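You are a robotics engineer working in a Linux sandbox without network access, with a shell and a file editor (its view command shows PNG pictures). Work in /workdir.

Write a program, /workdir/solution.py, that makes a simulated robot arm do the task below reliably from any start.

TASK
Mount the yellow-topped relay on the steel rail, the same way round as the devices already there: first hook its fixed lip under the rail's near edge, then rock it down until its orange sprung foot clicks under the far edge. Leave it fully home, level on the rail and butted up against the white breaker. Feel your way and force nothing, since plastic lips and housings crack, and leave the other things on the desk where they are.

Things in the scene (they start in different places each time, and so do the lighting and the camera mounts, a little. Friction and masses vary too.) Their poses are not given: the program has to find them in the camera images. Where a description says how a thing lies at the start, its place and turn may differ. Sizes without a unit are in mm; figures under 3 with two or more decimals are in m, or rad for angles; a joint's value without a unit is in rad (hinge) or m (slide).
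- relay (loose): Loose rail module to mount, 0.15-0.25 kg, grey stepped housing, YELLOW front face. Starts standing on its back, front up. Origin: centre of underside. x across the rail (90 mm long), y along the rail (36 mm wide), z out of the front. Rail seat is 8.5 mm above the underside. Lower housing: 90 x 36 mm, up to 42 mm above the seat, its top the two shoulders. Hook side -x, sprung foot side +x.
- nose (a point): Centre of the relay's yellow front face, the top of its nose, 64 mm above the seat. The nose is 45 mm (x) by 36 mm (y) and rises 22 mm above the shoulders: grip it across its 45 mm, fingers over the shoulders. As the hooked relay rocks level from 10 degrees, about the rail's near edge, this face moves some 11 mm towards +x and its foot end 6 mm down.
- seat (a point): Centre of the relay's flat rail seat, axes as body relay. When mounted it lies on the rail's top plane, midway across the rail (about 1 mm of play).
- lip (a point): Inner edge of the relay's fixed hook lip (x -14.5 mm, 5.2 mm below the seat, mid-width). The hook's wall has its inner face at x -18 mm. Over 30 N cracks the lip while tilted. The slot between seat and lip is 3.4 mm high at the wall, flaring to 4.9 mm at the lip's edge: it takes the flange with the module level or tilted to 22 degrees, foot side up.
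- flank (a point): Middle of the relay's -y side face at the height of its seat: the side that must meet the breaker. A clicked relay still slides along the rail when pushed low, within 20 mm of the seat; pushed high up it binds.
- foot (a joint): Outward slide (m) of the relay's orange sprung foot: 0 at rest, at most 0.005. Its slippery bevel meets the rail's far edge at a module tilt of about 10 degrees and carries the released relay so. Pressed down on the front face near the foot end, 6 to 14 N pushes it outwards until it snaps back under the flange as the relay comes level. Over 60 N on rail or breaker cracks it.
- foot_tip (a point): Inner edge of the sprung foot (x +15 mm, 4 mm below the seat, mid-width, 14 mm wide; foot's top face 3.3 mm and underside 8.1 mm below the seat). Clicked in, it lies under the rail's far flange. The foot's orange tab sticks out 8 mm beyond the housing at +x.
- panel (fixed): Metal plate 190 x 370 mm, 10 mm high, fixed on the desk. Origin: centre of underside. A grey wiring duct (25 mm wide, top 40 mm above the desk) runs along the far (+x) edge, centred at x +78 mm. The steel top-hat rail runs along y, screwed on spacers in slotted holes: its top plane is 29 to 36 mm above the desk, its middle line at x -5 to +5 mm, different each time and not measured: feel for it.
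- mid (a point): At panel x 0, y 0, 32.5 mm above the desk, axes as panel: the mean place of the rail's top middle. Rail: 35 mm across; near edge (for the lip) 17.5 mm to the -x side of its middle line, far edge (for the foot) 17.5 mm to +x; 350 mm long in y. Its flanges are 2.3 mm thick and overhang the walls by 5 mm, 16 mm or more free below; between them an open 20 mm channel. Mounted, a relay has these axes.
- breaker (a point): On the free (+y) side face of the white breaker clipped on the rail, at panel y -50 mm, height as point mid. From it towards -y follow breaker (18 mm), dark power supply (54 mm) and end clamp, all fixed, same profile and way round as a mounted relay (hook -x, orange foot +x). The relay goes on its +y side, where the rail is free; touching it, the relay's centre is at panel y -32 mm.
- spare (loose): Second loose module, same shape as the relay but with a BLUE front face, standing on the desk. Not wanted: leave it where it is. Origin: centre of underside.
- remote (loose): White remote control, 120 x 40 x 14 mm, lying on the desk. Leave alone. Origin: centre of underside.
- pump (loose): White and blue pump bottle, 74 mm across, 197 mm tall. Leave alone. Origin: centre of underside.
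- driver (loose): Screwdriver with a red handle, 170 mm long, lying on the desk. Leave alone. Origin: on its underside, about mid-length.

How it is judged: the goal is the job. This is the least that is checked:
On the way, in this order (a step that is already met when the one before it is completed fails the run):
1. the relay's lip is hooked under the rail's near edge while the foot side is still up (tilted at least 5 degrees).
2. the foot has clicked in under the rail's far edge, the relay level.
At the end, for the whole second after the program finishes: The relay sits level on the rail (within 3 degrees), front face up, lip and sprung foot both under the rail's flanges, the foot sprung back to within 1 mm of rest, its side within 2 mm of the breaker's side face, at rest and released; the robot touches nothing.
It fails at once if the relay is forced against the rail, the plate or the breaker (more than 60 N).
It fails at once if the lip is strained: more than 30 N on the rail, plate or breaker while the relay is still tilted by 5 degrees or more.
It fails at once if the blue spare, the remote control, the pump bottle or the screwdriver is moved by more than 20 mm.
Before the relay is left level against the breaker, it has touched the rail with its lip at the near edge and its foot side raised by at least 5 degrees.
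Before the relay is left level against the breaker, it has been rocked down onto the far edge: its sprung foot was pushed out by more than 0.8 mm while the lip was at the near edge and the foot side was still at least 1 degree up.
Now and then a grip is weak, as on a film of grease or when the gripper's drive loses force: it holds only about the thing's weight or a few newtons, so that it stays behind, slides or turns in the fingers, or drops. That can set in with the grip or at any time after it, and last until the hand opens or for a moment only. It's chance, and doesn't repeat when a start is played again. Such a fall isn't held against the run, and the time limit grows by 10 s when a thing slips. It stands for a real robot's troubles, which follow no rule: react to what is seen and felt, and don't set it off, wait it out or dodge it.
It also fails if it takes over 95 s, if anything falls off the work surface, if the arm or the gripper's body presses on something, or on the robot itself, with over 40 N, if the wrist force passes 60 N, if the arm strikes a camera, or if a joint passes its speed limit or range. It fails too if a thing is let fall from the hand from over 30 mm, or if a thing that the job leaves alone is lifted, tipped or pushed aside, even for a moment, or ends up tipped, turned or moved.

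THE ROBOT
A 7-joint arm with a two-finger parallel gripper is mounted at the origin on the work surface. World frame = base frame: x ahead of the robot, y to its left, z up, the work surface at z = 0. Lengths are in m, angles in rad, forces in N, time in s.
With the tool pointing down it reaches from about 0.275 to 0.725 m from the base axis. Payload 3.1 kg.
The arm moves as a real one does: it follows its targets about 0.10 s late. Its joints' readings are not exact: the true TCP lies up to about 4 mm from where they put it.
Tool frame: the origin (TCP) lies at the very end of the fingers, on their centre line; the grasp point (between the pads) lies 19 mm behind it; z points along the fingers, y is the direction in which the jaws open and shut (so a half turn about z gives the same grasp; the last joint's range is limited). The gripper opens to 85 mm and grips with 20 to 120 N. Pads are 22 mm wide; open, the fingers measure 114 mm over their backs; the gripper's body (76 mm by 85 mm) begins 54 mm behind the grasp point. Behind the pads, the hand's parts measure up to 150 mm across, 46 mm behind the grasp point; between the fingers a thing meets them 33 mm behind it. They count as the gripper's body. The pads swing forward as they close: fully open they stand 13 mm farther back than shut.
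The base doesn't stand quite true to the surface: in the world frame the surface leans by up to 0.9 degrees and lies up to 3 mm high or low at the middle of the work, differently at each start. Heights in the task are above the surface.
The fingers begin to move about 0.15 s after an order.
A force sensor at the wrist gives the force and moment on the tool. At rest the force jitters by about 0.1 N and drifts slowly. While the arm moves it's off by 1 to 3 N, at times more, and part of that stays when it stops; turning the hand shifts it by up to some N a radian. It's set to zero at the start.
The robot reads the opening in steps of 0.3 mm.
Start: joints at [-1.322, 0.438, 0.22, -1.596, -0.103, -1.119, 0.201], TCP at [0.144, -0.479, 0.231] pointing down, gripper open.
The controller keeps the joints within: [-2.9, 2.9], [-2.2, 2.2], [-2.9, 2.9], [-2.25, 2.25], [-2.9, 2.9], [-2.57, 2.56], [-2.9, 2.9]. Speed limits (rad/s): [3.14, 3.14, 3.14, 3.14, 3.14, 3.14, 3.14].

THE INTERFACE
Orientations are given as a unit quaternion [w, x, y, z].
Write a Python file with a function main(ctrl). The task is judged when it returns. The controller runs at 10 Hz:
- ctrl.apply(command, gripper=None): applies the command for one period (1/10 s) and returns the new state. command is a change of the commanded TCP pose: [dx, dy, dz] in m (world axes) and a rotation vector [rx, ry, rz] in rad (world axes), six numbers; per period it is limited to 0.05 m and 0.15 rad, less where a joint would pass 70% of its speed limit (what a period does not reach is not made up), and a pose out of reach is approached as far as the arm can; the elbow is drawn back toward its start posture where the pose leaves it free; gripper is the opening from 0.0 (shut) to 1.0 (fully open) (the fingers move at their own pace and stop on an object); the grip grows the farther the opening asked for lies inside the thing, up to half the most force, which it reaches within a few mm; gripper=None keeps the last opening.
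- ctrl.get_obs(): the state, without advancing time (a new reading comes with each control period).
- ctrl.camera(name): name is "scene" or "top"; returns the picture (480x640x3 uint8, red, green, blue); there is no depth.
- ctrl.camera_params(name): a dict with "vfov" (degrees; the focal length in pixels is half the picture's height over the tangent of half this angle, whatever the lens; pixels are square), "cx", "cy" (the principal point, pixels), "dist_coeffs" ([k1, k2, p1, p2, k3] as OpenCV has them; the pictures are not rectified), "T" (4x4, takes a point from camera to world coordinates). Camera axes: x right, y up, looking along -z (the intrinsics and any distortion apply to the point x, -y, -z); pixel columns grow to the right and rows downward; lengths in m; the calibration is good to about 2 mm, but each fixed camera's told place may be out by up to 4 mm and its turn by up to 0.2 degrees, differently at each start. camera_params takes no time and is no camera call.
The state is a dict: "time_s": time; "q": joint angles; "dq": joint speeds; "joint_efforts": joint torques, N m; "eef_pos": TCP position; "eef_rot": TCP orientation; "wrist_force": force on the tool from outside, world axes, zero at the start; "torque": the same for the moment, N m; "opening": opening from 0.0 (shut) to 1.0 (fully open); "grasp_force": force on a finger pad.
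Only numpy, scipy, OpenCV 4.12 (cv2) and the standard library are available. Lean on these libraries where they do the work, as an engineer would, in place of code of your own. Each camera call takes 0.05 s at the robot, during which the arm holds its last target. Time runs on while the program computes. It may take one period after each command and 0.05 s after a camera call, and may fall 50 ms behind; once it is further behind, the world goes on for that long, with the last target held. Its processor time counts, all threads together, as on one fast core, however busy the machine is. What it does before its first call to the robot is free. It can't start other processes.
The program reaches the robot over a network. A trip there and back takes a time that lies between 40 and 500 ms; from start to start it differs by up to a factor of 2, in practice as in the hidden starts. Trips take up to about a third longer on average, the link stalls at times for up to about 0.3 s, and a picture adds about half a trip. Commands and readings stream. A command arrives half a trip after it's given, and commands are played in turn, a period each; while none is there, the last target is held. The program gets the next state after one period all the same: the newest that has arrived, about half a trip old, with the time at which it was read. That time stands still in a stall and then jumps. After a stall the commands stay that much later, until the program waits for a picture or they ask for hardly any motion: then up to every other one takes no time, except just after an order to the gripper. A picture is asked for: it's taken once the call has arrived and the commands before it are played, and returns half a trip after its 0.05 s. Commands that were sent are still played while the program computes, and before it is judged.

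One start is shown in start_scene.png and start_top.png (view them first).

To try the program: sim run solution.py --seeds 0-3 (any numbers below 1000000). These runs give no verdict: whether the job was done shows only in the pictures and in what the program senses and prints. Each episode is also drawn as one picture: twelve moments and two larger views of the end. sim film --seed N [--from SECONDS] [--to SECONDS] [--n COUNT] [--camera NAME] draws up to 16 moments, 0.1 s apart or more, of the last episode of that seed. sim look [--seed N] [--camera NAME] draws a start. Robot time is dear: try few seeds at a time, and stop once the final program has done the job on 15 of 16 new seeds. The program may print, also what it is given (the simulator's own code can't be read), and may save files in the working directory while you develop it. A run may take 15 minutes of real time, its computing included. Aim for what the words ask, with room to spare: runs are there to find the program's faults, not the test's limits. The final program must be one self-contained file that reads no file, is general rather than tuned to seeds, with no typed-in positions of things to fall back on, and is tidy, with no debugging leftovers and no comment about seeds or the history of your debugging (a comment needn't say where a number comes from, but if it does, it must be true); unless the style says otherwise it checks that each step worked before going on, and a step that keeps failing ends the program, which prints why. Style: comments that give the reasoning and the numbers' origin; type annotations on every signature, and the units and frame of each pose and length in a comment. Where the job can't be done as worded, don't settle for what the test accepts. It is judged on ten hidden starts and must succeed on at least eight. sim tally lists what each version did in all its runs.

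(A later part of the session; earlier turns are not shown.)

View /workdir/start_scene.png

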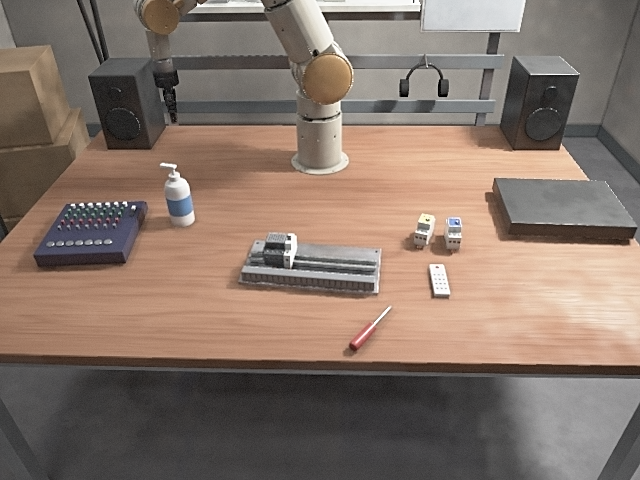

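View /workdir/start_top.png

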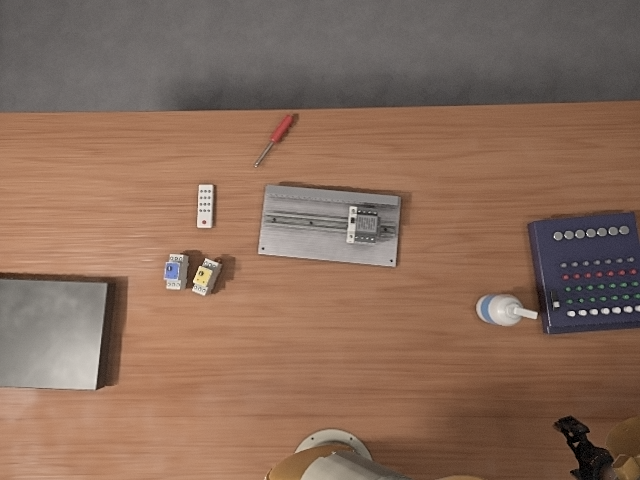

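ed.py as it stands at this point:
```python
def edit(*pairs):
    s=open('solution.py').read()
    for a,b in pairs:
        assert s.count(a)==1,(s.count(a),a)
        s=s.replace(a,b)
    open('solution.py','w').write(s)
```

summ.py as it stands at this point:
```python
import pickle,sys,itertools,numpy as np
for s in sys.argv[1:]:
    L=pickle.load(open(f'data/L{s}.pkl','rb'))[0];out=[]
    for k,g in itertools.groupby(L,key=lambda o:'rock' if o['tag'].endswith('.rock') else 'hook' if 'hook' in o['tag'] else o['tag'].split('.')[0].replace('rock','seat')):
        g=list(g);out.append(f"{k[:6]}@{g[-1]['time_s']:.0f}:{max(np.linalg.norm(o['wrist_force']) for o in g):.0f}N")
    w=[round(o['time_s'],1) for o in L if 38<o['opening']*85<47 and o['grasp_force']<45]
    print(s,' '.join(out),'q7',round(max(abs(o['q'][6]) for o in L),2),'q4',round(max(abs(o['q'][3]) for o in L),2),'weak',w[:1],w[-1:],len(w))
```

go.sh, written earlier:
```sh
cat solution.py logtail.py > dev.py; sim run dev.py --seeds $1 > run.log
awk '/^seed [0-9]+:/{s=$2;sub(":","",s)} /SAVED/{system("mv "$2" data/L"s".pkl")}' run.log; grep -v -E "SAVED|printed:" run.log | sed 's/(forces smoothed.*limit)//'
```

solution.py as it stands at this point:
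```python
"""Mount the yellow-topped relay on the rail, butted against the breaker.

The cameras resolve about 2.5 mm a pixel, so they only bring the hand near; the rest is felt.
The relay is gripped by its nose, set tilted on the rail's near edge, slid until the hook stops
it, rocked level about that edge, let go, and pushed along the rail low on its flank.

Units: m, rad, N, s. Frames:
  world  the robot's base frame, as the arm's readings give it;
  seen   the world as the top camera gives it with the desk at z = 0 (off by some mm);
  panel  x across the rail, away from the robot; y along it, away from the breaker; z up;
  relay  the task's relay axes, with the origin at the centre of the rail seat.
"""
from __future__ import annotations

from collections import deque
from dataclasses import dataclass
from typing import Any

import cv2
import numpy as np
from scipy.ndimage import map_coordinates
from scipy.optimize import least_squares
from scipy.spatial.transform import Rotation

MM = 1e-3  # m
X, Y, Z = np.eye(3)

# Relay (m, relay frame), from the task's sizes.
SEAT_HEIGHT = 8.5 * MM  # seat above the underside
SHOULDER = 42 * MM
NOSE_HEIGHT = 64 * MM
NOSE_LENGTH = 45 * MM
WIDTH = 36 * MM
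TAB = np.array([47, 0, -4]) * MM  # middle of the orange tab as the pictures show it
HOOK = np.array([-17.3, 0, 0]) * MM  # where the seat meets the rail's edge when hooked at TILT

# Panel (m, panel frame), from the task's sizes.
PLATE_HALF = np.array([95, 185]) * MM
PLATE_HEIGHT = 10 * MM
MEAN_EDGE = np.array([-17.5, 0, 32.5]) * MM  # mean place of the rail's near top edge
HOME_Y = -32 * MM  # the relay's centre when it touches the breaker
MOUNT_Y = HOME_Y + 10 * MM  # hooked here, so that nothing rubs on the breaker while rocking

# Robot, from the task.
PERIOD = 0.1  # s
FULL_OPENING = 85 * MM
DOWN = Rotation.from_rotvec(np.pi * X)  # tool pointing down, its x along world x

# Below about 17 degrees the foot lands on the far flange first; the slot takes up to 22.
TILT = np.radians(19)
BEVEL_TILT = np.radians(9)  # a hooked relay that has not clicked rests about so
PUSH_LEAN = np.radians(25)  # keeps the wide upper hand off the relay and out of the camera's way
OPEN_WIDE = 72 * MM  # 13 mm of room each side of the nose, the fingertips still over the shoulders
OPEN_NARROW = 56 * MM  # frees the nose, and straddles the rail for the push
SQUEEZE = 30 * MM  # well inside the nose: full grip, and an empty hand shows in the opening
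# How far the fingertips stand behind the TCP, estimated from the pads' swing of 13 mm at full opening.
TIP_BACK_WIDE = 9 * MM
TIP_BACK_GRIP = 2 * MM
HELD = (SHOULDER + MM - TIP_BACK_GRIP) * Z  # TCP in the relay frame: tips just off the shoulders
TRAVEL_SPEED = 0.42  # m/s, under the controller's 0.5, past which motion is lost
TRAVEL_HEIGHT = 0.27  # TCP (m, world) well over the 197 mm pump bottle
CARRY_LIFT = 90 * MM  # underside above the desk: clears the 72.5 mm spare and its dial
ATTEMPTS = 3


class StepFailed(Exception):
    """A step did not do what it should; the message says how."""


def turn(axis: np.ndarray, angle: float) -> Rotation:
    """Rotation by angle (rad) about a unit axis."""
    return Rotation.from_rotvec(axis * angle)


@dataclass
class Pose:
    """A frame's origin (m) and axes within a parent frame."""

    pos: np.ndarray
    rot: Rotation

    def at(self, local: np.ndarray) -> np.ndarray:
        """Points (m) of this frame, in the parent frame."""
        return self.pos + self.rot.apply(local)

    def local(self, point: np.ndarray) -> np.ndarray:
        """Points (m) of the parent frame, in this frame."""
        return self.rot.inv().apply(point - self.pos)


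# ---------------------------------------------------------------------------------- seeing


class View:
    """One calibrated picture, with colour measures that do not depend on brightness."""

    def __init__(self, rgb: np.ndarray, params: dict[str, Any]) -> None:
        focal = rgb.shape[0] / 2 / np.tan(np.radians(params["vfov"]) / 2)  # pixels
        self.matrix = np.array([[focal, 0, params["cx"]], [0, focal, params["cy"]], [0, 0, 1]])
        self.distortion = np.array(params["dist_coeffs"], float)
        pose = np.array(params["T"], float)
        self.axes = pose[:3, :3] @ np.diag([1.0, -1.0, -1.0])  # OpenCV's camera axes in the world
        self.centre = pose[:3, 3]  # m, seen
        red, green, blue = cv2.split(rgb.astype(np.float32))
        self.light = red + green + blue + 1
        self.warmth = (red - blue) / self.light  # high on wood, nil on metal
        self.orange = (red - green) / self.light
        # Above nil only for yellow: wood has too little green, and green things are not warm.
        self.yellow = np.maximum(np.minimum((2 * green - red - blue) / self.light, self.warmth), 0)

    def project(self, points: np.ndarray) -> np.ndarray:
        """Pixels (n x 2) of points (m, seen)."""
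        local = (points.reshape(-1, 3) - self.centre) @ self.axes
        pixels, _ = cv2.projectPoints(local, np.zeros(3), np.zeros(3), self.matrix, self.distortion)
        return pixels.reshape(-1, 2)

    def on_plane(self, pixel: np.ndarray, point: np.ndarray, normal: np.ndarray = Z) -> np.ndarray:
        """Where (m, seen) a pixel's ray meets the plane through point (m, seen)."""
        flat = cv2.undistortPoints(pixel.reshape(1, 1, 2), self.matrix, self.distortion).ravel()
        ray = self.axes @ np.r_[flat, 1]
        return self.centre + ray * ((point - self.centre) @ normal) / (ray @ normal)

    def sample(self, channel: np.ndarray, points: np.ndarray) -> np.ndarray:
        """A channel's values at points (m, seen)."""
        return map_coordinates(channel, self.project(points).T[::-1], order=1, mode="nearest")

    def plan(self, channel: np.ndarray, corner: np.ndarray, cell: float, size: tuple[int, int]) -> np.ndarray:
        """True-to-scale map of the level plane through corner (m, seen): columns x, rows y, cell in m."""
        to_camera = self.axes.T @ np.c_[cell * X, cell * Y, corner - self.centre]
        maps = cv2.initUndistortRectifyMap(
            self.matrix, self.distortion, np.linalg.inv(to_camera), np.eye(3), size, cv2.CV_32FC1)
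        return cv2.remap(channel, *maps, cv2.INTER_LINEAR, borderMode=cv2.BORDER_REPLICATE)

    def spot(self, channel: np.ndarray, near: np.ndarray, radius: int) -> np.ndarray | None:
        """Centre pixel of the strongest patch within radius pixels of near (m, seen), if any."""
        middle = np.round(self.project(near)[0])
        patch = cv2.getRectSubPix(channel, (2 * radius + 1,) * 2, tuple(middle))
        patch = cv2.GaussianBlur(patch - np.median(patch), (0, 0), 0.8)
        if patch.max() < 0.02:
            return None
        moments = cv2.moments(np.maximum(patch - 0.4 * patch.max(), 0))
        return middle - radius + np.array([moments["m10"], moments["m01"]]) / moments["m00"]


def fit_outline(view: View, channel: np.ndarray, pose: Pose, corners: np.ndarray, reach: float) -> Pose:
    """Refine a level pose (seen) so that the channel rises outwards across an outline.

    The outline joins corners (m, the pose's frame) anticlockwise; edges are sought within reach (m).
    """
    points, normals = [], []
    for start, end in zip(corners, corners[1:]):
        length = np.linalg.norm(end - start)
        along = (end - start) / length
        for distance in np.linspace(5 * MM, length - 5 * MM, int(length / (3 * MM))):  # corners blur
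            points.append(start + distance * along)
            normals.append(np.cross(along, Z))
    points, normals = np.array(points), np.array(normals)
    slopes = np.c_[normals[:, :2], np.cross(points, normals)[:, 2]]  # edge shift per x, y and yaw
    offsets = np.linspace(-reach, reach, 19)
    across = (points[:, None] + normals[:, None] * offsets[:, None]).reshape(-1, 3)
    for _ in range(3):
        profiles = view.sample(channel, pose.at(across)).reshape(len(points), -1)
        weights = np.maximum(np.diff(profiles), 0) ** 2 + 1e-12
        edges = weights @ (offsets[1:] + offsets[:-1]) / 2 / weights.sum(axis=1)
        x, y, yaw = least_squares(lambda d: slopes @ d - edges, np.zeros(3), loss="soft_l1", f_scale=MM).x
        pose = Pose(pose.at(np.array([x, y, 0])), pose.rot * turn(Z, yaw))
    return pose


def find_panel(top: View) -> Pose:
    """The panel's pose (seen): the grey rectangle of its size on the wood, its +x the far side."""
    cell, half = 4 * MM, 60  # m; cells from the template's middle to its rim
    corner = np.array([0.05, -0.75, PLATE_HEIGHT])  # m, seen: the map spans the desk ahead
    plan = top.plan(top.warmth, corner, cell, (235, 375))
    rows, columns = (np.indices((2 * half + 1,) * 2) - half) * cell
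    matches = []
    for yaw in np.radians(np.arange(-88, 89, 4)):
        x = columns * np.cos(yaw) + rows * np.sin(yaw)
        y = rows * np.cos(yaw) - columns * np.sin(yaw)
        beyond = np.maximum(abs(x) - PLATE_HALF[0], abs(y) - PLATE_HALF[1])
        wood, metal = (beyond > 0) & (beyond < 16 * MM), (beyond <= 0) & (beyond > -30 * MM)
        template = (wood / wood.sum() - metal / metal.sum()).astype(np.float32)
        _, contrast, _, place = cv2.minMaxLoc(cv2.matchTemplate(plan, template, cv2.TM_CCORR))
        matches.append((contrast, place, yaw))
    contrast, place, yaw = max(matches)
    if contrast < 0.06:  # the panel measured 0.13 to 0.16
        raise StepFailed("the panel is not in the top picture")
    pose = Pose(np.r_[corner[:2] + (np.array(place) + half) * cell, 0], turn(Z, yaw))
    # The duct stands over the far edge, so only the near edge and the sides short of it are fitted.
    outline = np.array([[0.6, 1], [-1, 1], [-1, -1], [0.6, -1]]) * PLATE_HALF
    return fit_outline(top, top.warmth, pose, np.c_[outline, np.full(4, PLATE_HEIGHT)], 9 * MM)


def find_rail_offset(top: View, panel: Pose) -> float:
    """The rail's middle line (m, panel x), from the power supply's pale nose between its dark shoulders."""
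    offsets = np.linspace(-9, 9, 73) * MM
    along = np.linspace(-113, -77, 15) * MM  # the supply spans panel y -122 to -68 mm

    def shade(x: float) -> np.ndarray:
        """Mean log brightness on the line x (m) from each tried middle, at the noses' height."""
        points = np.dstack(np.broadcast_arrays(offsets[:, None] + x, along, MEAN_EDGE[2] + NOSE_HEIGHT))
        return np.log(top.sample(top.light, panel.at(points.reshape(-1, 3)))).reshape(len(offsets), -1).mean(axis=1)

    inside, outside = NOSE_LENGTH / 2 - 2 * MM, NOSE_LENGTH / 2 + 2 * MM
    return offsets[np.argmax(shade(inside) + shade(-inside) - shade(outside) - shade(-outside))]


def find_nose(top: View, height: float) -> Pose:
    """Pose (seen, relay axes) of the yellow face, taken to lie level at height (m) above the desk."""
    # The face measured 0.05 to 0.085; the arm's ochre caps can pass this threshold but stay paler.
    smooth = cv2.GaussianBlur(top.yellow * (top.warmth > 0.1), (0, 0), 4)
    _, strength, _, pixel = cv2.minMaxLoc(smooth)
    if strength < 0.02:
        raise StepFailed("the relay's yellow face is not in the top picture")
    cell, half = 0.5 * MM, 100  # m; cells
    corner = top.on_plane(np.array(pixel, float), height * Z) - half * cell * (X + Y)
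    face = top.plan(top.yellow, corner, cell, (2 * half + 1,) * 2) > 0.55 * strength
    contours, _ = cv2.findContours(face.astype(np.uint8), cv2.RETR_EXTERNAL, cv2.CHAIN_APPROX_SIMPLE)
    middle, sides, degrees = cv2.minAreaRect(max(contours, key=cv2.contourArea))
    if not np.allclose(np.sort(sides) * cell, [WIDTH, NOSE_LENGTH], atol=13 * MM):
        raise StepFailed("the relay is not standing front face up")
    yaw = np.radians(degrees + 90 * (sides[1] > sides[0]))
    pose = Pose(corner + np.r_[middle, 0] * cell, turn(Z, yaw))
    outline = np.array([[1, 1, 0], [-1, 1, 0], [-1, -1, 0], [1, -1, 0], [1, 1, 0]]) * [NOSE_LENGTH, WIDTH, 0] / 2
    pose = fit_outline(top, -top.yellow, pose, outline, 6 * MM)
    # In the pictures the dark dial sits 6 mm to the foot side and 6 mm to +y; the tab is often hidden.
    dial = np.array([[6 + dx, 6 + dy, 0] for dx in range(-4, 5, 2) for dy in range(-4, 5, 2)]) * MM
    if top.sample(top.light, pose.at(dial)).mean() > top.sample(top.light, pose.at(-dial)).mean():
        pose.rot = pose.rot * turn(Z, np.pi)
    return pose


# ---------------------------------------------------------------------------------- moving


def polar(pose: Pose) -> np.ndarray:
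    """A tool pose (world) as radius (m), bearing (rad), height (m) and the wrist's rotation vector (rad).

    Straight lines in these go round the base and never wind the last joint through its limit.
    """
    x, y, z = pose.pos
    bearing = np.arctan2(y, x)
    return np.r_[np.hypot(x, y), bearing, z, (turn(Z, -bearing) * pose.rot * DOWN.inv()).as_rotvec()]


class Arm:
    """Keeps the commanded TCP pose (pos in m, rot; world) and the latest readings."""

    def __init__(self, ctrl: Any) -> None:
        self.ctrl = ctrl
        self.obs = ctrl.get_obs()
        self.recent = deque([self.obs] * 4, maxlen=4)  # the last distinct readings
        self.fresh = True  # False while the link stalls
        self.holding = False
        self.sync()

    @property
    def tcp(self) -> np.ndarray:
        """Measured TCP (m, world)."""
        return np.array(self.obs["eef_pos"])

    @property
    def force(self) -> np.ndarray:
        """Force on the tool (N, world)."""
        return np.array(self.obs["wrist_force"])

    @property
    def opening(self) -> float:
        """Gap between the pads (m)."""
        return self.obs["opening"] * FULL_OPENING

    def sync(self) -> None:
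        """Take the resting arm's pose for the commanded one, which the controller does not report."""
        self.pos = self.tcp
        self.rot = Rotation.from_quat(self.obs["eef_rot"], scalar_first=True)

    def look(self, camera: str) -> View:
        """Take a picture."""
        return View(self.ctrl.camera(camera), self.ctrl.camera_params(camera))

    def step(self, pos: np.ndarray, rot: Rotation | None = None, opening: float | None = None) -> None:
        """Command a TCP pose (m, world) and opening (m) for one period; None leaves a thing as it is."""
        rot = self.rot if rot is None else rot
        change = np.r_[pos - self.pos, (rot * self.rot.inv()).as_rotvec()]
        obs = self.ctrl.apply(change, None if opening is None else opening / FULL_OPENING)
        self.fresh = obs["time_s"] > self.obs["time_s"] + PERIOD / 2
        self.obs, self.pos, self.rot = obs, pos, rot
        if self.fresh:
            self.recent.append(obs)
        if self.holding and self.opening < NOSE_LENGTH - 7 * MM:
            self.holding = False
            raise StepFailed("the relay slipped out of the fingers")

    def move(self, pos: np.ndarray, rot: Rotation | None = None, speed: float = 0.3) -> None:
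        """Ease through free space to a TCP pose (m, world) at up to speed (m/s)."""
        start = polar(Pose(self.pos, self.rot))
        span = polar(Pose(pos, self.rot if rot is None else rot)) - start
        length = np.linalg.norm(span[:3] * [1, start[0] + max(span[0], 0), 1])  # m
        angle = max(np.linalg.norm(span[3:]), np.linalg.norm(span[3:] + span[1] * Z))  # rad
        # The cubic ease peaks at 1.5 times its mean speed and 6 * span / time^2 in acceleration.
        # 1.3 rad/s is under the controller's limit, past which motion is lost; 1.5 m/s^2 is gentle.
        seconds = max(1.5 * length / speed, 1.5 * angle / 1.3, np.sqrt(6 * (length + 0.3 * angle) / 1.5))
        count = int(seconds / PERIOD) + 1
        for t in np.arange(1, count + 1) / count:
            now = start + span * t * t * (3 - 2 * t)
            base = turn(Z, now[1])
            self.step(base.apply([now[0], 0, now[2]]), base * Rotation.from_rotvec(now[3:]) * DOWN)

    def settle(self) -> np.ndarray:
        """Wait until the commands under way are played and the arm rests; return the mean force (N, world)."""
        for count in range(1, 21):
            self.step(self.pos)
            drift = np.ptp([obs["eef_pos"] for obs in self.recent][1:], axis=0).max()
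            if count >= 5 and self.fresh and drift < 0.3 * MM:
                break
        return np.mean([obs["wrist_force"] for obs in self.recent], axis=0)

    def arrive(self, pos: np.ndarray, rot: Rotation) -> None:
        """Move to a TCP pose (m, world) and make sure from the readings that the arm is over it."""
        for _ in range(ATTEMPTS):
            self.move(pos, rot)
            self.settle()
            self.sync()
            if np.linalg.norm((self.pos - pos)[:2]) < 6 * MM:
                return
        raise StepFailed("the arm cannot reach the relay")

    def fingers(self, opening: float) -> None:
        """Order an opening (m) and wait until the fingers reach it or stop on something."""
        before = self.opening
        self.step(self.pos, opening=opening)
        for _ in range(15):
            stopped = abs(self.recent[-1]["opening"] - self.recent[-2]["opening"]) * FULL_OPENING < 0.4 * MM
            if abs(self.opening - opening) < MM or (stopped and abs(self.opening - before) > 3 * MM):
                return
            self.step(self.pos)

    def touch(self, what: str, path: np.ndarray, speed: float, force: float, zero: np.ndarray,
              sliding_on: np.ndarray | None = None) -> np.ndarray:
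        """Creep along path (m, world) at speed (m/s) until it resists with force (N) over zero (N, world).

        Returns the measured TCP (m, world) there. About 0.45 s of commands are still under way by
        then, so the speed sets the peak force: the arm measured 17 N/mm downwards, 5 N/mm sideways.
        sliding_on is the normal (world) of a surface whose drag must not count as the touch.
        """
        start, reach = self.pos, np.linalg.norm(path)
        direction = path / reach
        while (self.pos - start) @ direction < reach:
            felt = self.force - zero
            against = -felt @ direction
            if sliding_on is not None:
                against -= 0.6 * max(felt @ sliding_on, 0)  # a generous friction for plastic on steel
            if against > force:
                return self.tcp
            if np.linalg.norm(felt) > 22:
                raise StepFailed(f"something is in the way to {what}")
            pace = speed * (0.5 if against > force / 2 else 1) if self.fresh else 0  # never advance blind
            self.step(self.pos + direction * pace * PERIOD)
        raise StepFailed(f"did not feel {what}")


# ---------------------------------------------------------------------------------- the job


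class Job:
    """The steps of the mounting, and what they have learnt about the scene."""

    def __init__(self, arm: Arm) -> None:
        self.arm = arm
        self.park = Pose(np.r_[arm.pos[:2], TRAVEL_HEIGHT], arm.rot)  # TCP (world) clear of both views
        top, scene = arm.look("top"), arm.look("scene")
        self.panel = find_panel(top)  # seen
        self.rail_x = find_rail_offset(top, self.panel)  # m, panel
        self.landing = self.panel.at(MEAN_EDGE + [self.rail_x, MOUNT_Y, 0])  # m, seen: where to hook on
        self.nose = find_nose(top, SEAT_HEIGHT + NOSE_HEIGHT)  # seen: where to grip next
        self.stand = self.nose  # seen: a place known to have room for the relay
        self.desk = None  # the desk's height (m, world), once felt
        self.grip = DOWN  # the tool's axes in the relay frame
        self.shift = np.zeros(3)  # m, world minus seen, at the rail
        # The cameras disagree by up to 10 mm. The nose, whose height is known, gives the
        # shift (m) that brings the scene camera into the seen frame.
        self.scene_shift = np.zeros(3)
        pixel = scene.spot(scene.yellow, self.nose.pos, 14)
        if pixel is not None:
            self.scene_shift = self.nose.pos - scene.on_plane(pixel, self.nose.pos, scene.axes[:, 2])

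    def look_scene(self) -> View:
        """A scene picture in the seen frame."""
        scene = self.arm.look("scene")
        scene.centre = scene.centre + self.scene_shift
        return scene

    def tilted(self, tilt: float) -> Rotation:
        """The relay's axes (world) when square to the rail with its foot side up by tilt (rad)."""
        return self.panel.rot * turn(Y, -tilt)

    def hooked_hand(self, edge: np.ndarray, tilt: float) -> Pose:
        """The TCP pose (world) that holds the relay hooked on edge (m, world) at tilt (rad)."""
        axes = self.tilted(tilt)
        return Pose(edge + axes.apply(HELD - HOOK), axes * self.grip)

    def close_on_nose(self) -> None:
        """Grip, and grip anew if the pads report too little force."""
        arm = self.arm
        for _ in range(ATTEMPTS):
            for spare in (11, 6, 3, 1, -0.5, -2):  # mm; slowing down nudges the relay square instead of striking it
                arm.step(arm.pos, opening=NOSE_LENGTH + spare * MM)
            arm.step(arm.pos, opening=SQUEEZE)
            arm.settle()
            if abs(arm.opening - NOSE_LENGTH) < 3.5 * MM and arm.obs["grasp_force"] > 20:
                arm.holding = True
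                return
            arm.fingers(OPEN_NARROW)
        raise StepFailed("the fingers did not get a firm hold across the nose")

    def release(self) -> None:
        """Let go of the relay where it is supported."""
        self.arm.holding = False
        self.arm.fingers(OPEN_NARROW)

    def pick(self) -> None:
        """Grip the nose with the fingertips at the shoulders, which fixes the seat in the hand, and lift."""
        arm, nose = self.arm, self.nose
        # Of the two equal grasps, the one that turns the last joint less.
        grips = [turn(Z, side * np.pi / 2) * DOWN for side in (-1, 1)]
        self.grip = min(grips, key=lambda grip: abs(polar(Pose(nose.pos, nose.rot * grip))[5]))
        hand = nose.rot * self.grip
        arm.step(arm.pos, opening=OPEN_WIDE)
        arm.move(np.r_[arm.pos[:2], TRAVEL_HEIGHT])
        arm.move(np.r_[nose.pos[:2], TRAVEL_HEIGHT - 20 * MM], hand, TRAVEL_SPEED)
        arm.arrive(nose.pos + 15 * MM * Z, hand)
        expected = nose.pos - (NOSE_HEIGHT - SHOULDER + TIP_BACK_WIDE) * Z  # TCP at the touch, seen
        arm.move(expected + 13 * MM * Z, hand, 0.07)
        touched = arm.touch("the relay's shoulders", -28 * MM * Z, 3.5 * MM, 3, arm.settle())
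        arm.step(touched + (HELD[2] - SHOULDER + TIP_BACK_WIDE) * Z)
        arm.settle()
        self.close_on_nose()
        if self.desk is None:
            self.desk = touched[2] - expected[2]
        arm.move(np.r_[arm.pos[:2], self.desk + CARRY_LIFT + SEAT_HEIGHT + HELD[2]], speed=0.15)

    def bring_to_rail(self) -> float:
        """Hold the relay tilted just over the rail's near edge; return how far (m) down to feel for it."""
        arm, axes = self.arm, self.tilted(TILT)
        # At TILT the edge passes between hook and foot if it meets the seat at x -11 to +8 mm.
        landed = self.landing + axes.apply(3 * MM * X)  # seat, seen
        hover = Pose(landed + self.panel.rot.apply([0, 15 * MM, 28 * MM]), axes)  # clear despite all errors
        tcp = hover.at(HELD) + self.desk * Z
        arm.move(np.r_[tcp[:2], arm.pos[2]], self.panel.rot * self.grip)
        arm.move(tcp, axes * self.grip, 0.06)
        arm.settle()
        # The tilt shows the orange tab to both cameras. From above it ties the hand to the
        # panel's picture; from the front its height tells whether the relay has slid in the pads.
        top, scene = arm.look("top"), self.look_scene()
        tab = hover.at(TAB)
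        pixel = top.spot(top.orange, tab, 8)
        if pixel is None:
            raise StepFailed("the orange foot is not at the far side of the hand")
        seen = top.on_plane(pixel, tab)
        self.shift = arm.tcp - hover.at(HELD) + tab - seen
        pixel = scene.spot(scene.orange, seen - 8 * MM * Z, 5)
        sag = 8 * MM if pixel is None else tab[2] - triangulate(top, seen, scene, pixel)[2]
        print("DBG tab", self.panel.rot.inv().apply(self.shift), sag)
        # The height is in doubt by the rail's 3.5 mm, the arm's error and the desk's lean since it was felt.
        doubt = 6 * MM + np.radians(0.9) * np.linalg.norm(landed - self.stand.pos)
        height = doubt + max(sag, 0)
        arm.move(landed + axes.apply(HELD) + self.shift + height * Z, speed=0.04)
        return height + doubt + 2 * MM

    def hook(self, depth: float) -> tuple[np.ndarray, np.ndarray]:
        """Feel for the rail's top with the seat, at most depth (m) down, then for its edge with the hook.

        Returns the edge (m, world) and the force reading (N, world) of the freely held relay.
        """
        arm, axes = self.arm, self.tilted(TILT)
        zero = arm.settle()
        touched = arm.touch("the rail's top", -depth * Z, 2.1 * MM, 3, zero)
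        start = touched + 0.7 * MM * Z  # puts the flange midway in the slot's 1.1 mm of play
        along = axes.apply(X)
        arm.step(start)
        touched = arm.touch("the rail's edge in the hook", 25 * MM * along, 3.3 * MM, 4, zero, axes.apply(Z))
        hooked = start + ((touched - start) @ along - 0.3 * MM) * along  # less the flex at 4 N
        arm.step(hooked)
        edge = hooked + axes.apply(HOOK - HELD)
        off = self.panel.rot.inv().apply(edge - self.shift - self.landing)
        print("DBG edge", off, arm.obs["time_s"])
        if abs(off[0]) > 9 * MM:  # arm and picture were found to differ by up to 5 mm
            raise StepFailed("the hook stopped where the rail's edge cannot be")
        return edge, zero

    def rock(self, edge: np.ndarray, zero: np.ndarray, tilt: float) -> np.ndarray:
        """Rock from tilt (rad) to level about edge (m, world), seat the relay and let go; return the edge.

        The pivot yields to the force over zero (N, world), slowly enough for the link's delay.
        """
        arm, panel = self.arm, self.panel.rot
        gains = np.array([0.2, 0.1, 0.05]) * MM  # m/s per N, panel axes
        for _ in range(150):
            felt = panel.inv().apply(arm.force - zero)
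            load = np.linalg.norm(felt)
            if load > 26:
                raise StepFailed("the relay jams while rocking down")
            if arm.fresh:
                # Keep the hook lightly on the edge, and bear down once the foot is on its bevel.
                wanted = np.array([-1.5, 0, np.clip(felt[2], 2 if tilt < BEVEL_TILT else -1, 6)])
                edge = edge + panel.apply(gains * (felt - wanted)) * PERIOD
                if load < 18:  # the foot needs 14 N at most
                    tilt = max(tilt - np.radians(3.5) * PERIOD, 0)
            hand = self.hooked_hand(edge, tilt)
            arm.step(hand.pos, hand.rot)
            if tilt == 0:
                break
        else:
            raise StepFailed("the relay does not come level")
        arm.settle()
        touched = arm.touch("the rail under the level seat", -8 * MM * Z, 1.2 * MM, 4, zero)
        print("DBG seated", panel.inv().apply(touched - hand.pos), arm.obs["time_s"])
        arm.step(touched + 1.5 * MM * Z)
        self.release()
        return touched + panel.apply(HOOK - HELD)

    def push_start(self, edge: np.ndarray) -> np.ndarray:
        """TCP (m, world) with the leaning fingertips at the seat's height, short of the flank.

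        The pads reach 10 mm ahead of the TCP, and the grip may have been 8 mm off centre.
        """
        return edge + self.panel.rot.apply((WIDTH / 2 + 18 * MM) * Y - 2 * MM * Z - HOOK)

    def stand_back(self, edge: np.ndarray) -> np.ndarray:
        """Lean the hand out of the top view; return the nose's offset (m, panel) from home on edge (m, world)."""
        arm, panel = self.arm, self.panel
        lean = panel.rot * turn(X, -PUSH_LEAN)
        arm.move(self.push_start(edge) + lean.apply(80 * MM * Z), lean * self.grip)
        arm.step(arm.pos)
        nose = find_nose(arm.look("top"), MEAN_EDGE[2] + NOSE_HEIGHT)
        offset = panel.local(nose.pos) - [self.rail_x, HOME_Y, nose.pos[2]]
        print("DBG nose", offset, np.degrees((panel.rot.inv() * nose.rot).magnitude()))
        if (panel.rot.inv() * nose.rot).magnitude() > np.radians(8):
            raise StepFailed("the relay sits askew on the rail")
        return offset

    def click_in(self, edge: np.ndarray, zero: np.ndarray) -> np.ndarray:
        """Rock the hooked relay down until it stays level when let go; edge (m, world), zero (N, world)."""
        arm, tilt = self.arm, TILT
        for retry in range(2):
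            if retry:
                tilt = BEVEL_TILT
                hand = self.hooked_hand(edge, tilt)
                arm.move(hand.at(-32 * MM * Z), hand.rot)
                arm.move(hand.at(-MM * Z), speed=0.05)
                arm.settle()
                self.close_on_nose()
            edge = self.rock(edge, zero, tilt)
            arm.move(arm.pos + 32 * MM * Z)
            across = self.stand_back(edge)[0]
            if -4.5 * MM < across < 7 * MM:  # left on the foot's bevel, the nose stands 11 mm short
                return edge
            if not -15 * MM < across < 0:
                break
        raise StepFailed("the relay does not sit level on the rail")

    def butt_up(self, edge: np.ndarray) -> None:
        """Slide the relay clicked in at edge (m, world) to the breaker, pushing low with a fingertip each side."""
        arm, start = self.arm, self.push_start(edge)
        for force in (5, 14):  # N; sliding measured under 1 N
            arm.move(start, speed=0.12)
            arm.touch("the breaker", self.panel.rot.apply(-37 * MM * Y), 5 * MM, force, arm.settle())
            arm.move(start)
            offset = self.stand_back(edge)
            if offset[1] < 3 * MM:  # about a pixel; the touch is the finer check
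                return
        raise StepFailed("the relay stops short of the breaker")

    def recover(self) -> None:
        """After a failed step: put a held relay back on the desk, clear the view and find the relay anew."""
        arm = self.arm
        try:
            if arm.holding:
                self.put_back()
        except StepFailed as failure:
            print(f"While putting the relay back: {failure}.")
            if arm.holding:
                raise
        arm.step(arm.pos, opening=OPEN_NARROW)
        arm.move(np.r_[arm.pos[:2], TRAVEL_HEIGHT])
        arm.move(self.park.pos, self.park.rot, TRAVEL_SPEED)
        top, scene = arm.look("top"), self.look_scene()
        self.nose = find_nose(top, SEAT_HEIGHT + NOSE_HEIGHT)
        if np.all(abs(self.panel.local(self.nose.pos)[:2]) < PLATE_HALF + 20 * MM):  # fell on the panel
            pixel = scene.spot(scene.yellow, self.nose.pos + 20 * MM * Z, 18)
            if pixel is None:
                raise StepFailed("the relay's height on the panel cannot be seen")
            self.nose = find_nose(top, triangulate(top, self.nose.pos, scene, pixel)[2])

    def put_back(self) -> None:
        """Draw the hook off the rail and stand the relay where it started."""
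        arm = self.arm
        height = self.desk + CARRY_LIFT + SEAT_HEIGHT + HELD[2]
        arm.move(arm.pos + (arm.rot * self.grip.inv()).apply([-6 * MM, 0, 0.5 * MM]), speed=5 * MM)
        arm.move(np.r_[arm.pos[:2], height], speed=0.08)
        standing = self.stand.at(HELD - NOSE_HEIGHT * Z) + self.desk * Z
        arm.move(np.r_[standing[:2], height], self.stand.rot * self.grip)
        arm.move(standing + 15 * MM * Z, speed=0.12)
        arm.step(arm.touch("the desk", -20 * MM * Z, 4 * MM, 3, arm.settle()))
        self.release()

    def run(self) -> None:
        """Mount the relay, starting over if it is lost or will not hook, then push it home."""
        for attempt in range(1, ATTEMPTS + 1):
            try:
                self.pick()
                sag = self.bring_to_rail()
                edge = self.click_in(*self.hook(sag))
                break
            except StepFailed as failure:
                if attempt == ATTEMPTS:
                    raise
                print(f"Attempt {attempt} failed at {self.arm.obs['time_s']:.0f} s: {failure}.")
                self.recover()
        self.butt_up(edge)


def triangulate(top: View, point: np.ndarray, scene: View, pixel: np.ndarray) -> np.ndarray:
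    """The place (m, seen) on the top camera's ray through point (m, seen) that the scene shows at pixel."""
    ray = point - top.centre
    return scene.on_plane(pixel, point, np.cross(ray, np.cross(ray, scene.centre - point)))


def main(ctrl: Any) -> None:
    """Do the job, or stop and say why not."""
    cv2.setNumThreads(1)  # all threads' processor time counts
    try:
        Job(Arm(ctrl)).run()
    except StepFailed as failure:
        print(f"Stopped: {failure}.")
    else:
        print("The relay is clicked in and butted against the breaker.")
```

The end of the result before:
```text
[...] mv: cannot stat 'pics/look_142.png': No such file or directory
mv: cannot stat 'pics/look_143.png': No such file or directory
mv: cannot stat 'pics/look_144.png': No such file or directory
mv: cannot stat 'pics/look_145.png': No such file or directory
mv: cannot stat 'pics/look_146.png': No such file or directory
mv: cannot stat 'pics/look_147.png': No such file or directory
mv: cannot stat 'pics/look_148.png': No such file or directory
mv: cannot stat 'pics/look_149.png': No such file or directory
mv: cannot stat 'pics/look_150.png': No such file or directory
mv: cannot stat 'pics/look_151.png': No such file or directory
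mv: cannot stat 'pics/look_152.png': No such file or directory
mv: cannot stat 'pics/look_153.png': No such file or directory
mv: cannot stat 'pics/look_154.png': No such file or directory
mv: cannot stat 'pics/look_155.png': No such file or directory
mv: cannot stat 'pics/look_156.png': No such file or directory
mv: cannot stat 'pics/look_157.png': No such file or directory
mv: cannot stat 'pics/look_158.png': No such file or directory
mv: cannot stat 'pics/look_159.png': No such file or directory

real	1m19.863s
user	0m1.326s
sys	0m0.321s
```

```bash
cd /workdir; ls pics/look_* | wc -l; python3 - <<'E'
import pickle,glob
from solution import *
np.set_printoptions(precision=1,suppress=True,linewidth=170)
def dark(v,p,c,hx,hy):
    for _ in range(3):
        G=np.mgrid[-hx:hx+.1,-hy:hy+.1].reshape(2,-1).T*MM;Q=np.c_[G,0*G[:,0]]+c;l=v.sample(v.light,p.at(Q));w=np.maximum((np.percentile(l,80)+l.min())/2-l,0);c=w@Q/w.sum()
    return c
for s in (1,2,3,4,5,6,7,8,9,11):
    L,P,C=pickle.load(open(f'data/L{s}.pkl','rb'));V=[View(x[2],C['top']) for x in P if x[0]=='top'];p=find_panel(V[0]);r=find_rail_offset(V[0],p)
    t=dark(V[0],p,np.array([r+.004,-.059,.1]),12,6);n=p.local(find_nose(V[-1],.0965).pos);d=dark(V[-1],p,n+[.006,.006,.002],9,9)
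    print(s,(t[:2]-[r,0])*1e3,(d-n)[:2]*1e3,(d-t)[:2]*1e3,(n-t)[:2]*1e3)
C=pickle.load(open('data/s1.pkl','rb'))['top_p'];R=[];T=[]
for f in sorted(glob.glob('pics/look_*.png'),key=lambda f:int(f[10:-4]))[2:]:
    im=cv2.imread(f)[...,::-1].copy();v=View(im,C)
    try:
        p=find_panel(v);n=find_nose(v,.0725);r=find_rail_offset(v,p)
        w=p.at(np.array([-.03-.117,-.015,0]));R.append([np.hypot(*w[:2])*1e3,*p.pos[:2]*1e3,p.rot.as_rotvec(degrees=True)[2],np.hypot(*n.pos[:2])*1e3,r*1e3,cv2.GaussianBlur(v.yellow*(v.warmth>.1),(0,0),4).max()*1e3,cv2.GaussianBlur(v.yellow*(v.warmth>.1),(0,0),4)[410:].max()*1e3])
        G=np.mgrid[.06:-.06:150j,.05:-.05:125j];T.append(cv2.remap(im,v.project(n.at(np.c_[G[0].ravel(),G[1].ravel(),0*G[0].ravel()])).reshape(150,125,2).astype(np.float32),None,cv2.INTER_CUBIC))
    except StepFailed as e: print(f,e)
R=np.array(R);print(R[R[:,0].argsort()][:10]);print(R.min(0),R.max(0),(R[:,6]/R[:,7]).min())
T+=[T[0]*0]*12;cv2.imwrite('z.png',np.vstack([np.hstack(T[i*12:i*12+12]) for i in range(5)])[...,::-1])
E
```

View /workdir/z.png

```text
62
1 [  5.2 -60. ] [5.6 7. ] [ 2.2 34.2] [-3.4 27.2]
2 [  3.8 -61.9] [6.8 7.6] [ 3.2 34.1] [-3.6 26.6]
3 [  3.5 -60.3] [6.5 6. ] [ 2.5 34.5] [-3.9 28.5]
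4 [  5.8 -58.8] [3.  5.8] [-0.1 33.2] [-3.1 27.3]
5 [  3.8 -61. ] [5.2 5.7] [ 2.5 32.5] [-2.7 26.9]
6 [  5.3 -59.6] [4.5 6.1] [ 2.2 33.3] [-2.3 27.3]
7 [  3.6 -61. ] [6.7 6.3] [ 1.4 33.2] [-5.3 26.8]
8 [  4.9 -59.2] [3.7 7.2] [ 2.4 33.6] [-1.2 26.4]
9 [  5.2 -61.8] [4.8 6.1] [ 0.8 34.4] [-4.  28.3]
11 [  5.1 -59. ] [2.3 6.1] [ 0.4 33.9] [-1.9 27.8]
[[ 307.6  416.1  -99.6   10.   499.3    6.8   88.2   14.1]
 [ 312.2  433.2 -123.8   -4.8  723.8    2.3  100.3   15.9]
 [ 320.4  454.2  -61.1    3.9  534.5    0.8   79.    15.3]
 [ 320.4  448.5  -59.1    8.8  690.6   -0.8   64.6   18.9]
 [ 324.7  447.1 -130.7   -7.8  537.     9.    95.     8.8]
 [ 326.8  473.3    6.7  -11.3  533.3    5.2   81.9   19.8]
 [ 328.   475.1   -6.   -10.7  637.3   -3.5   99.3   17.3]
 [ 347.9  491.8  -22.7    1.7  572.3    1.5   77.2   23.6]
 [ 348.8  453.  -110.9   11.8  637.3   -0.2   77.1   14.4]
 [ 352.4  499.5  -17.2   -4.3  569.6    2.5   83.6   22. ]]
[ 307.6  416.1 -250.8  -13.9  462.9   -5.    46.3    1.2] [568.6 699.4  20.4  11.9 723.8   9.  114.   30.5] 1.5183464738388062
```

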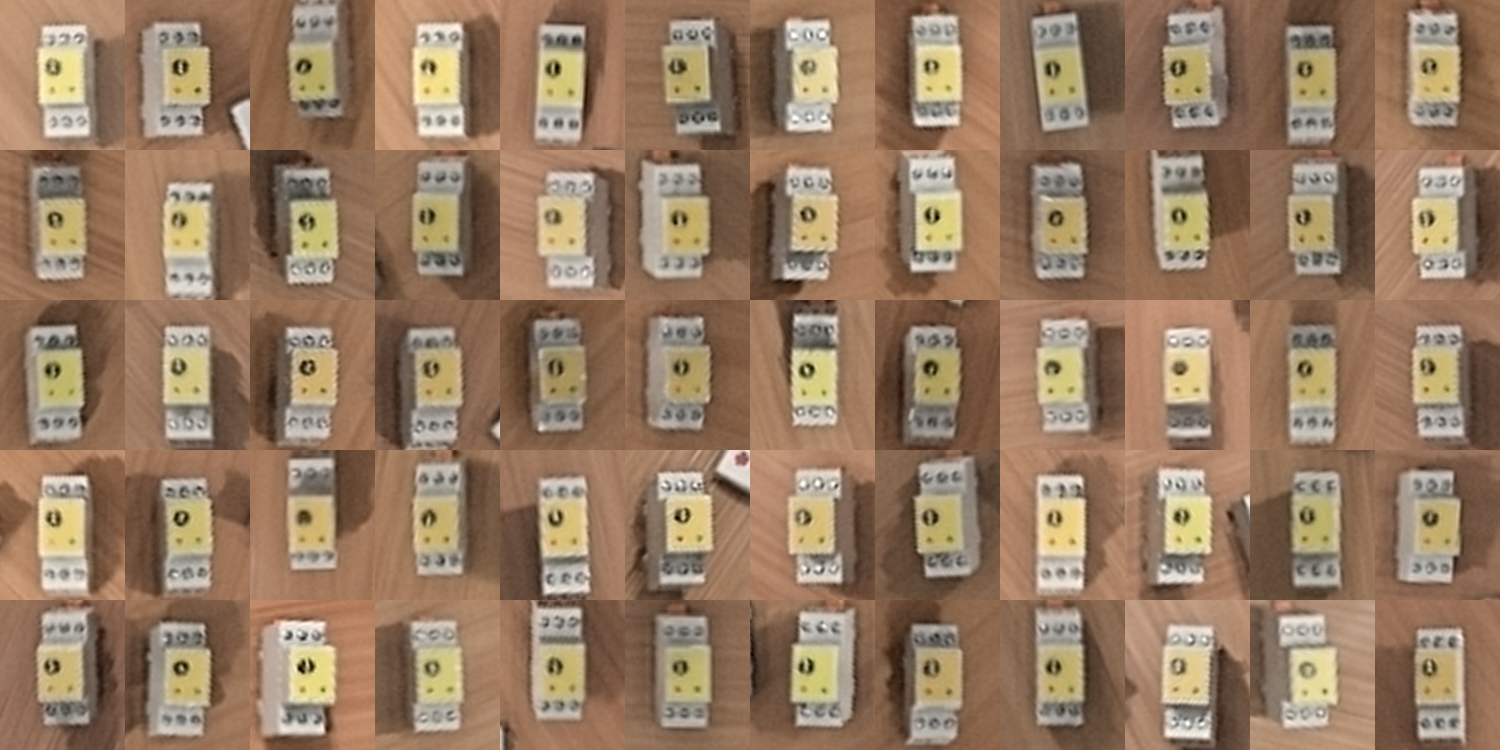

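```bash
cd /workdir; cat solution.py > r.py; cat >> r.py <<'E'
def main(ctrl):
    np.set_printoptions(precision=3,suppress=True)
    a=Arm(ctrl);g=turn(Z,np.pi/2)*DOWN
    a.move(np.r_[a.pos[:2],.27]);a.move(np.array([.385,-.03,.27]),g,.42);a.arrive(np.array([.385,-.03,.14]),g)
    def rep(n):
        a.settle();print(n,(a.tcp-a.pos)*1e3,(Rotation.from_quat(a.obs['eef_rot'],scalar_first=True)*a.rot.inv()).as_rotvec(degrees=True),a.obs['q'])
    a.move(np.array([.385,-.03,.10]),turn(Y,-TILT)*g,.06);rep('tilt');a.sync()
    a.move(np.array([.385,-.03,.10]),turn(Y,-TILT)*g,.02);rep('again');a.sync()
    a.move(np.array([.385,-.04,.075]),turn(Y,-TILT)*g,.04);rep('low')
    a.move(np.array([.40,-.04,.08]),turn(Y,-TILT)*g,.02);rep('slide')
E
sim run r.py --seeds 0
python3 - <<'E'
import pickle,glob
from solution import *
np.set_printoptions(precision=2,suppress=True,linewidth=170)
L=pickle.load(open('data/L11.pkl','rb'))[0]
for o in L[160:300:12]: print(o['time_s'],o['q'])
def find_toggle(top,panel):
    grid=np.mgrid[-22:31:.5,-72:-48:.5].transpose(1,2,0)*MM
    points=np.dstack([grid,np.full(grid.shape[:2],.1)])
    shade=cv2.GaussianBlur(np.log(top.sample(top.light,panel.at(points.reshape(-1,3)))).reshape(grid.shape[:2]),(0,0),sigmaX=4,sigmaY=9)
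    ok=np.all(abs(grid-[.0046,-.060])<=[.011,.003],axis=2)
    return points[ok][shade[ok].argmin()]
C=pickle.load(open('data/s1.pkl','rb'))['top_p'];R=[]
for f in glob.glob('pics/look_*.png'):
    if f.endswith('_1.png'): continue
    v=View(cv2.imread(f)[...,::-1].copy(),C);p=find_panel(v);t=find_toggle(v,p)*1e3;R.append([t[0],t[0]-find_rail_offset(v,p)*1e3,t[1]])
R=np.array(R);print(R.mean(0),R.std(0),R.min(0),R.max(0))
R=[]
for s in (1,2,3,4,5,6,7,8,9,11):
    L,P,C=pickle.load(open(f'data/L{s}.pkl','rb'));V=[View(x[2],C['top']) for x in P if x[0]=='top'];p=find_panel(V[0])
    R.append((p.local(find_nose(V[-1],.0965).pos)-find_toggle(V[0],p))[:2]*1e3)
print(np.array(R).T,np.mean(R,0),np.std(R,0))
E
```

```text
seed 0: ran (13.22 s)
  peaks (forces smoothed over 0.04 s; joint_speed as a share of its limit): {'wrist_N': 1.41, 'joint_speed': 0.47}
  printed:
    tilt [-0.809 -0.011 -0.099] [-0.013  0.148  0.008] [ 0.202  0.464 -0.191 -2.244  0.568 -0.131 -2.078]
    again [-0.469 -1.203  0.002] [-0.065  0.021 -0.129] [ 0.2    0.464 -0.191 -2.245  0.572 -0.129 -2.083]
    low [0.502 0.823 0.221] [ 0.053 -0.054  0.084] [ 0.054  0.508 -0.096 -2.245  0.765 -0.08  -2.348]
    slide [0.349 1.097 0.059] [ 0.062 -0.029  0.107] [ 0.111  0.532 -0.16  -2.186  0.736 -0.129 -2.303]
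seed 0 drawn, picture: /workdir/pics/film_28_0.png
1 run
16.7417 [ 0.35  0.48  0.04 -1.9  -0.03 -0.76  0.87]
17.9417 [-0.11  0.56 -0.19 -1.82  0.14 -0.77  1.3 ]
19.1417 [-0.32  0.46 -0.03 -2.21  0.37 -0.17  1.08]
21.0333 [-0.38  0.49  0.01 -2.22  0.4  -0.12  1.02]
22.2333 [-0.4   0.5   0.03 -2.22  0.41 -0.1   1.01]
23.425 [-0.4   0.51  0.03 -2.22  0.41 -0.1   1.  ]
24.6333 [-0.4   0.51  0.04 -2.22  0.42 -0.09  0.99]
25.8333 [-0.4   0.51  0.03 -2.21  0.42 -0.1   1.  ]
27.025 [-0.39  0.52  0.02 -2.2   0.41 -0.11  1.  ]
28.2333 [-0.38  0.52  0.01 -2.18  0.41 -0.12  1.01]
29.425 [-0.37  0.52  0.   -2.17  0.4  -0.13  1.02]
30.625 [-0.32  0.54 -0.05 -2.13  0.38 -0.19  1.05]
[  5.77   4.17 -59.93] [3.41 1.38 1.72] [ -3.5   0.5 -62.5] [ 14.5    6.25 -57.  ]
[[-3.46 -3.76 -4.23 -3.22 -2.44 -2.2  -5.15 -0.8  -3.78 -2.31]
 [27.2  25.7  27.73 27.06 26.42 27.19 26.89 26.28 26.98 27.29]] [-3.14 26.87] [1.17 0.56]
```

```bash
cd /workdir; python3 - <<'E'
from ed import edit
s=open('solution.py').read()
old=s[s.index('def find_rail_offset'):s.index('def find_nose')]
edit((old,'''def find_toggle(top: View, panel: Pose) -> np.ndarray:
    """The breaker's black toggle (m, panel): it shows where in its slots the rail is screwed."""
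    offsets = np.mgrid[-26:26:0.5, -12:12:0.5, 0:1][..., 0].transpose(1, 2, 0) * MM
    light = top.sample(top.light, panel.at(TOGGLE + offsets.reshape(-1, 3))).reshape(offsets.shape[:2])
    shade = cv2.GaussianBlur(np.log(light), (0, 0), sigmaX=4, sigmaY=9)  # to the toggle's oblong shape
    possible = np.all(abs(offsets[..., :2]) <= [11 * MM, 3.5 * MM], axis=2)
    return TOGGLE + offsets[possible][shade[possible].argmin()]


'''),
("HOME_Y = -32","TOGGLE = np.array([3.5, -59, 100]) * MM  # the breaker's toggle with the rail at x = 0, from the pictures\nHOME_Y = -32"),
("""        self.rail_x = find_rail_offset(top, self.panel)  # m, panel
        self.landing = self.panel.at(MEAN_EDGE + [self.rail_x, MOUNT_Y, 0])  # m, seen: where to hook on
""","""        self.rail = Pose(self.panel.at(find_toggle(top, self.panel) - TOGGLE), self.panel.rot)  # seen: panel frame centred on the rail
        self.landing = self.rail.at(MEAN_EDGE + MOUNT_Y * Y)  # m, seen: where to hook on
"""),
("offset = panel.local(nose.pos) - [self.rail_x, HOME_Y, nose.pos[2]]","offset = self.rail.local(nose.pos)[:2] - [0, HOME_Y]"),
("if -4.5 * MM < across < 7 * MM:","if -4.5 * MM < across < 6 * MM:"),
("if offset[1] < 3 * MM:  # about a pixel; the touch is the finer check","if offset[1] < 2 * MM:  # butted relays measured within 1.3 mm"),
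("tilt = max(tilt - np.radians(3.5) * PERIOD, 0)","rate = min(np.radians(3.8), np.radians(1) + tilt)  # rad/s, slowing as the seat lands\n                    tilt = max(tilt - rate * PERIOD, 0)"),
("""        arm.settle()
        touched = arm.touch("the rail under the level seat", -8 * MM * Z, 1.2 * MM, 4, zero)""","""        touched = arm.touch("the rail under the level seat", -8 * MM * Z, 0.8 * MM, 4, zero)"""),
("""        arm.step(touched + 1.5 * MM * Z)
        self.release()""","""        self.release(touched)"""),
('''    def release(self) -> None:
        """Let go of the relay where it is supported."""
        self.arm.holding = False
''','''    def release(self, touched: np.ndarray) -> None:
        """Let go of the relay just set down with the TCP at touched (m, world), and stop bearing on it."""
        self.arm.holding = False
        self.arm.step(touched + 2 * MM * Z, opening=OPEN_NARROW)
'''),
("""        arm.step(arm.touch("the desk", -20 * MM * Z, 4 * MM, 3, arm.settle()))
        self.release()""","""        self.release(arm.touch("the desk", -20 * MM * Z, 3.5 * MM, 3, arm.settle()))"""),
)
E
cat > inject.py <<'E'

# fault injection for testing: (function, nth step in it, steps of weak opening, opening mm), by camera hash
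_PLAN=__PLAN__
_S={'n':0,'left':None,'want':1.}
def _apply(s,cmd,g=None):
    key="%08x"%(int(abs(np.array(s.c.camera_params("top")["T"])).sum()*1e8)&0xffffffff)
    fn,nth,steps,op=_PLAN[key]
    names=[];f=_sys._getframe()
    while f: names.append(f.f_code.co_name);f=f.f_back
    if g is not None:
        _S['want']=g
        if _S['left']: _S['left']=0
    if _S['left'] is None and fn in names:
        _S['n']+=1
        if _S['n']>=nth: _S['left']=steps;g=op/85;print('INJECT',s.c.get_obs()['time_s'])
    elif _S['left']:
        _S['left']-=1
        if not _S['left']: g=_S['want']
    return s.c.apply(cmd,g)
_C.apply=_apply
E
cat > inj.sh <<'E'
python3 - "$2" <<'P'
import sys,re
h=re.findall(r'cap_(\w+)\.pkl',open('cap.log').read());p={h[k]:v for k,v in eval(sys.argv[1]).items()}
open('dev.py','w').write(open('solution.py').read()+open('logtail.py').read()+open('inject.py').read().replace('__PLAN__',repr(p)))
P
sim run dev.py --seeds $1 > run.log
E
tail -1 go.sh >> inj.sh
bash inj.sh 0,1,5,10 "{0:('bring_to_rail',5,5,47),1:('bring_to_rail',20,5,47),5:('hook',8,999,44.8),10:('bring_to_rail',36,5,47)}"; python3 summ.py 0 1 5 10
```

```text
seed 0: ran (21.81 s, 0.07 s of it while the program computed)
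  peaks : {'wrist_N': 14.15, 'joint_speed': 0.29}
    INJECT 14.625
    Attempt 1 failed at 16 s: the relay slipped out of the fingers.
    Stopped: the relay's yellow face is not in the top picture.
seed 1: ran (40.7 s, 0.07 s of it while the program computed)
  peaks : {'wrist_N': 15.23, 'joint_speed': 0.26}
    Attempt 1 failed at 15 s: the relay slipped out of the fingers.
    INJECT 34.4583
    Attempt 2 failed at 35 s: the relay slipped out of the fingers.
    Stopped: the relay's yellow face is not in the top picture.
seed 5: ran (55.64 s, 0.06 s of it while the program computed)
  peaks : {'wrist_N': 19.29, 'joint_speed': 0.3}
    DBG tab [0.0038 0.0058 0.0023] 0.0032838560617312468
    INJECT 21.6333
    DBG edge [ 0.0005 -0.0005 -0.003 ] 37.025
    DBG seated [-0.0001 -0.0002 -0.0001] 43.0333
    DBG nose [0.0007 0.0095] 1.806069937422023
    DBG nose [ 0.0013 -0.0005] 2.6064965131911424
    The relay is clicked in and butted against the breaker.
seed 10: stopped at 95.01 s: out of time (95.01 s, 0.07 s of it while the program computed)
  peaks : {'wrist_N': 28.54, 'joint_speed': 0.39}
    INJECT 17.8583
    Attempt 1 failed at 19 s: the relay slipped out of the fingers.
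    DBG tab [-0.0012 -0.0027  0.0057] 0.013358084162293282
    DBG edge [-0.0029 -0.0013  0.0062] 52.8083
    Attempt 2 failed at 57 s: the relay jams while rocking down.
    DBG tab [0.0027 0.0091 0.0054] 0.002645078731265793
seed 0 drawn, picture: /workdir/pics/film_32_0.png
seed 1 drawn, picture: /workdir/pics/film_32_1.png
seed 5 drawn, picture: /workdir/pics/film_32_5.png
seed 10 drawn, picture: /workdir/pics/film_32_10.png
4 run
0 run@1:0N pick@5:2N arrive@7:3N pick@11:6N run@11:11N pick@13:14N close_@13:6N pick@14:5N bring_@16:4N run@16:1N recove@20:3N q7 1.12 q4 1.6 weak [12.7] [16.1] 10
1 run@1:0N pick@5:3N arrive@6:2N pick@11:5N run@11:11N pick@13:14N close_@13:4N pick@14:7N bring_@15:3N run@15:2N recove@19:4N run@20:0N pick@23:2N arrive@25:3N pick@30:7N run@30:11N pick@32:16N close_@32:4N pick@33:3N bring_@35:3N run@36:1N recove@39:2N q7 1.32 q4 1.86 weak [12.9] [35.4] 20
5 run@1:0N pick@4:3N arrive@6:1N pick@11:3N run@11:8N pick@13:21N close_@14:14N pick@15:13N bring_@21:4N hook@37:7N rock@43:8N seat@43:5N releas@44:8N click_@44:1N stand_@45:1N click_@45:1N butt_u@53:11N stand_@54:1N butt_u@54:1N q7 2.22 q4 2.09 weak [13.1] [43.4] 217
Traceback (most recent call last):
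  File "/workdir/summ.py", line 3, in <module>
    L=pickle.load(open(f'data/L{s}.pkl','rb'))[0];out=[]
                  ~~~~^^^^^^^^^^^^^^^^^^^^^^^
FileNotFoundError: [Errno 2] No such file or directory: 'data/L10.pkl'
```

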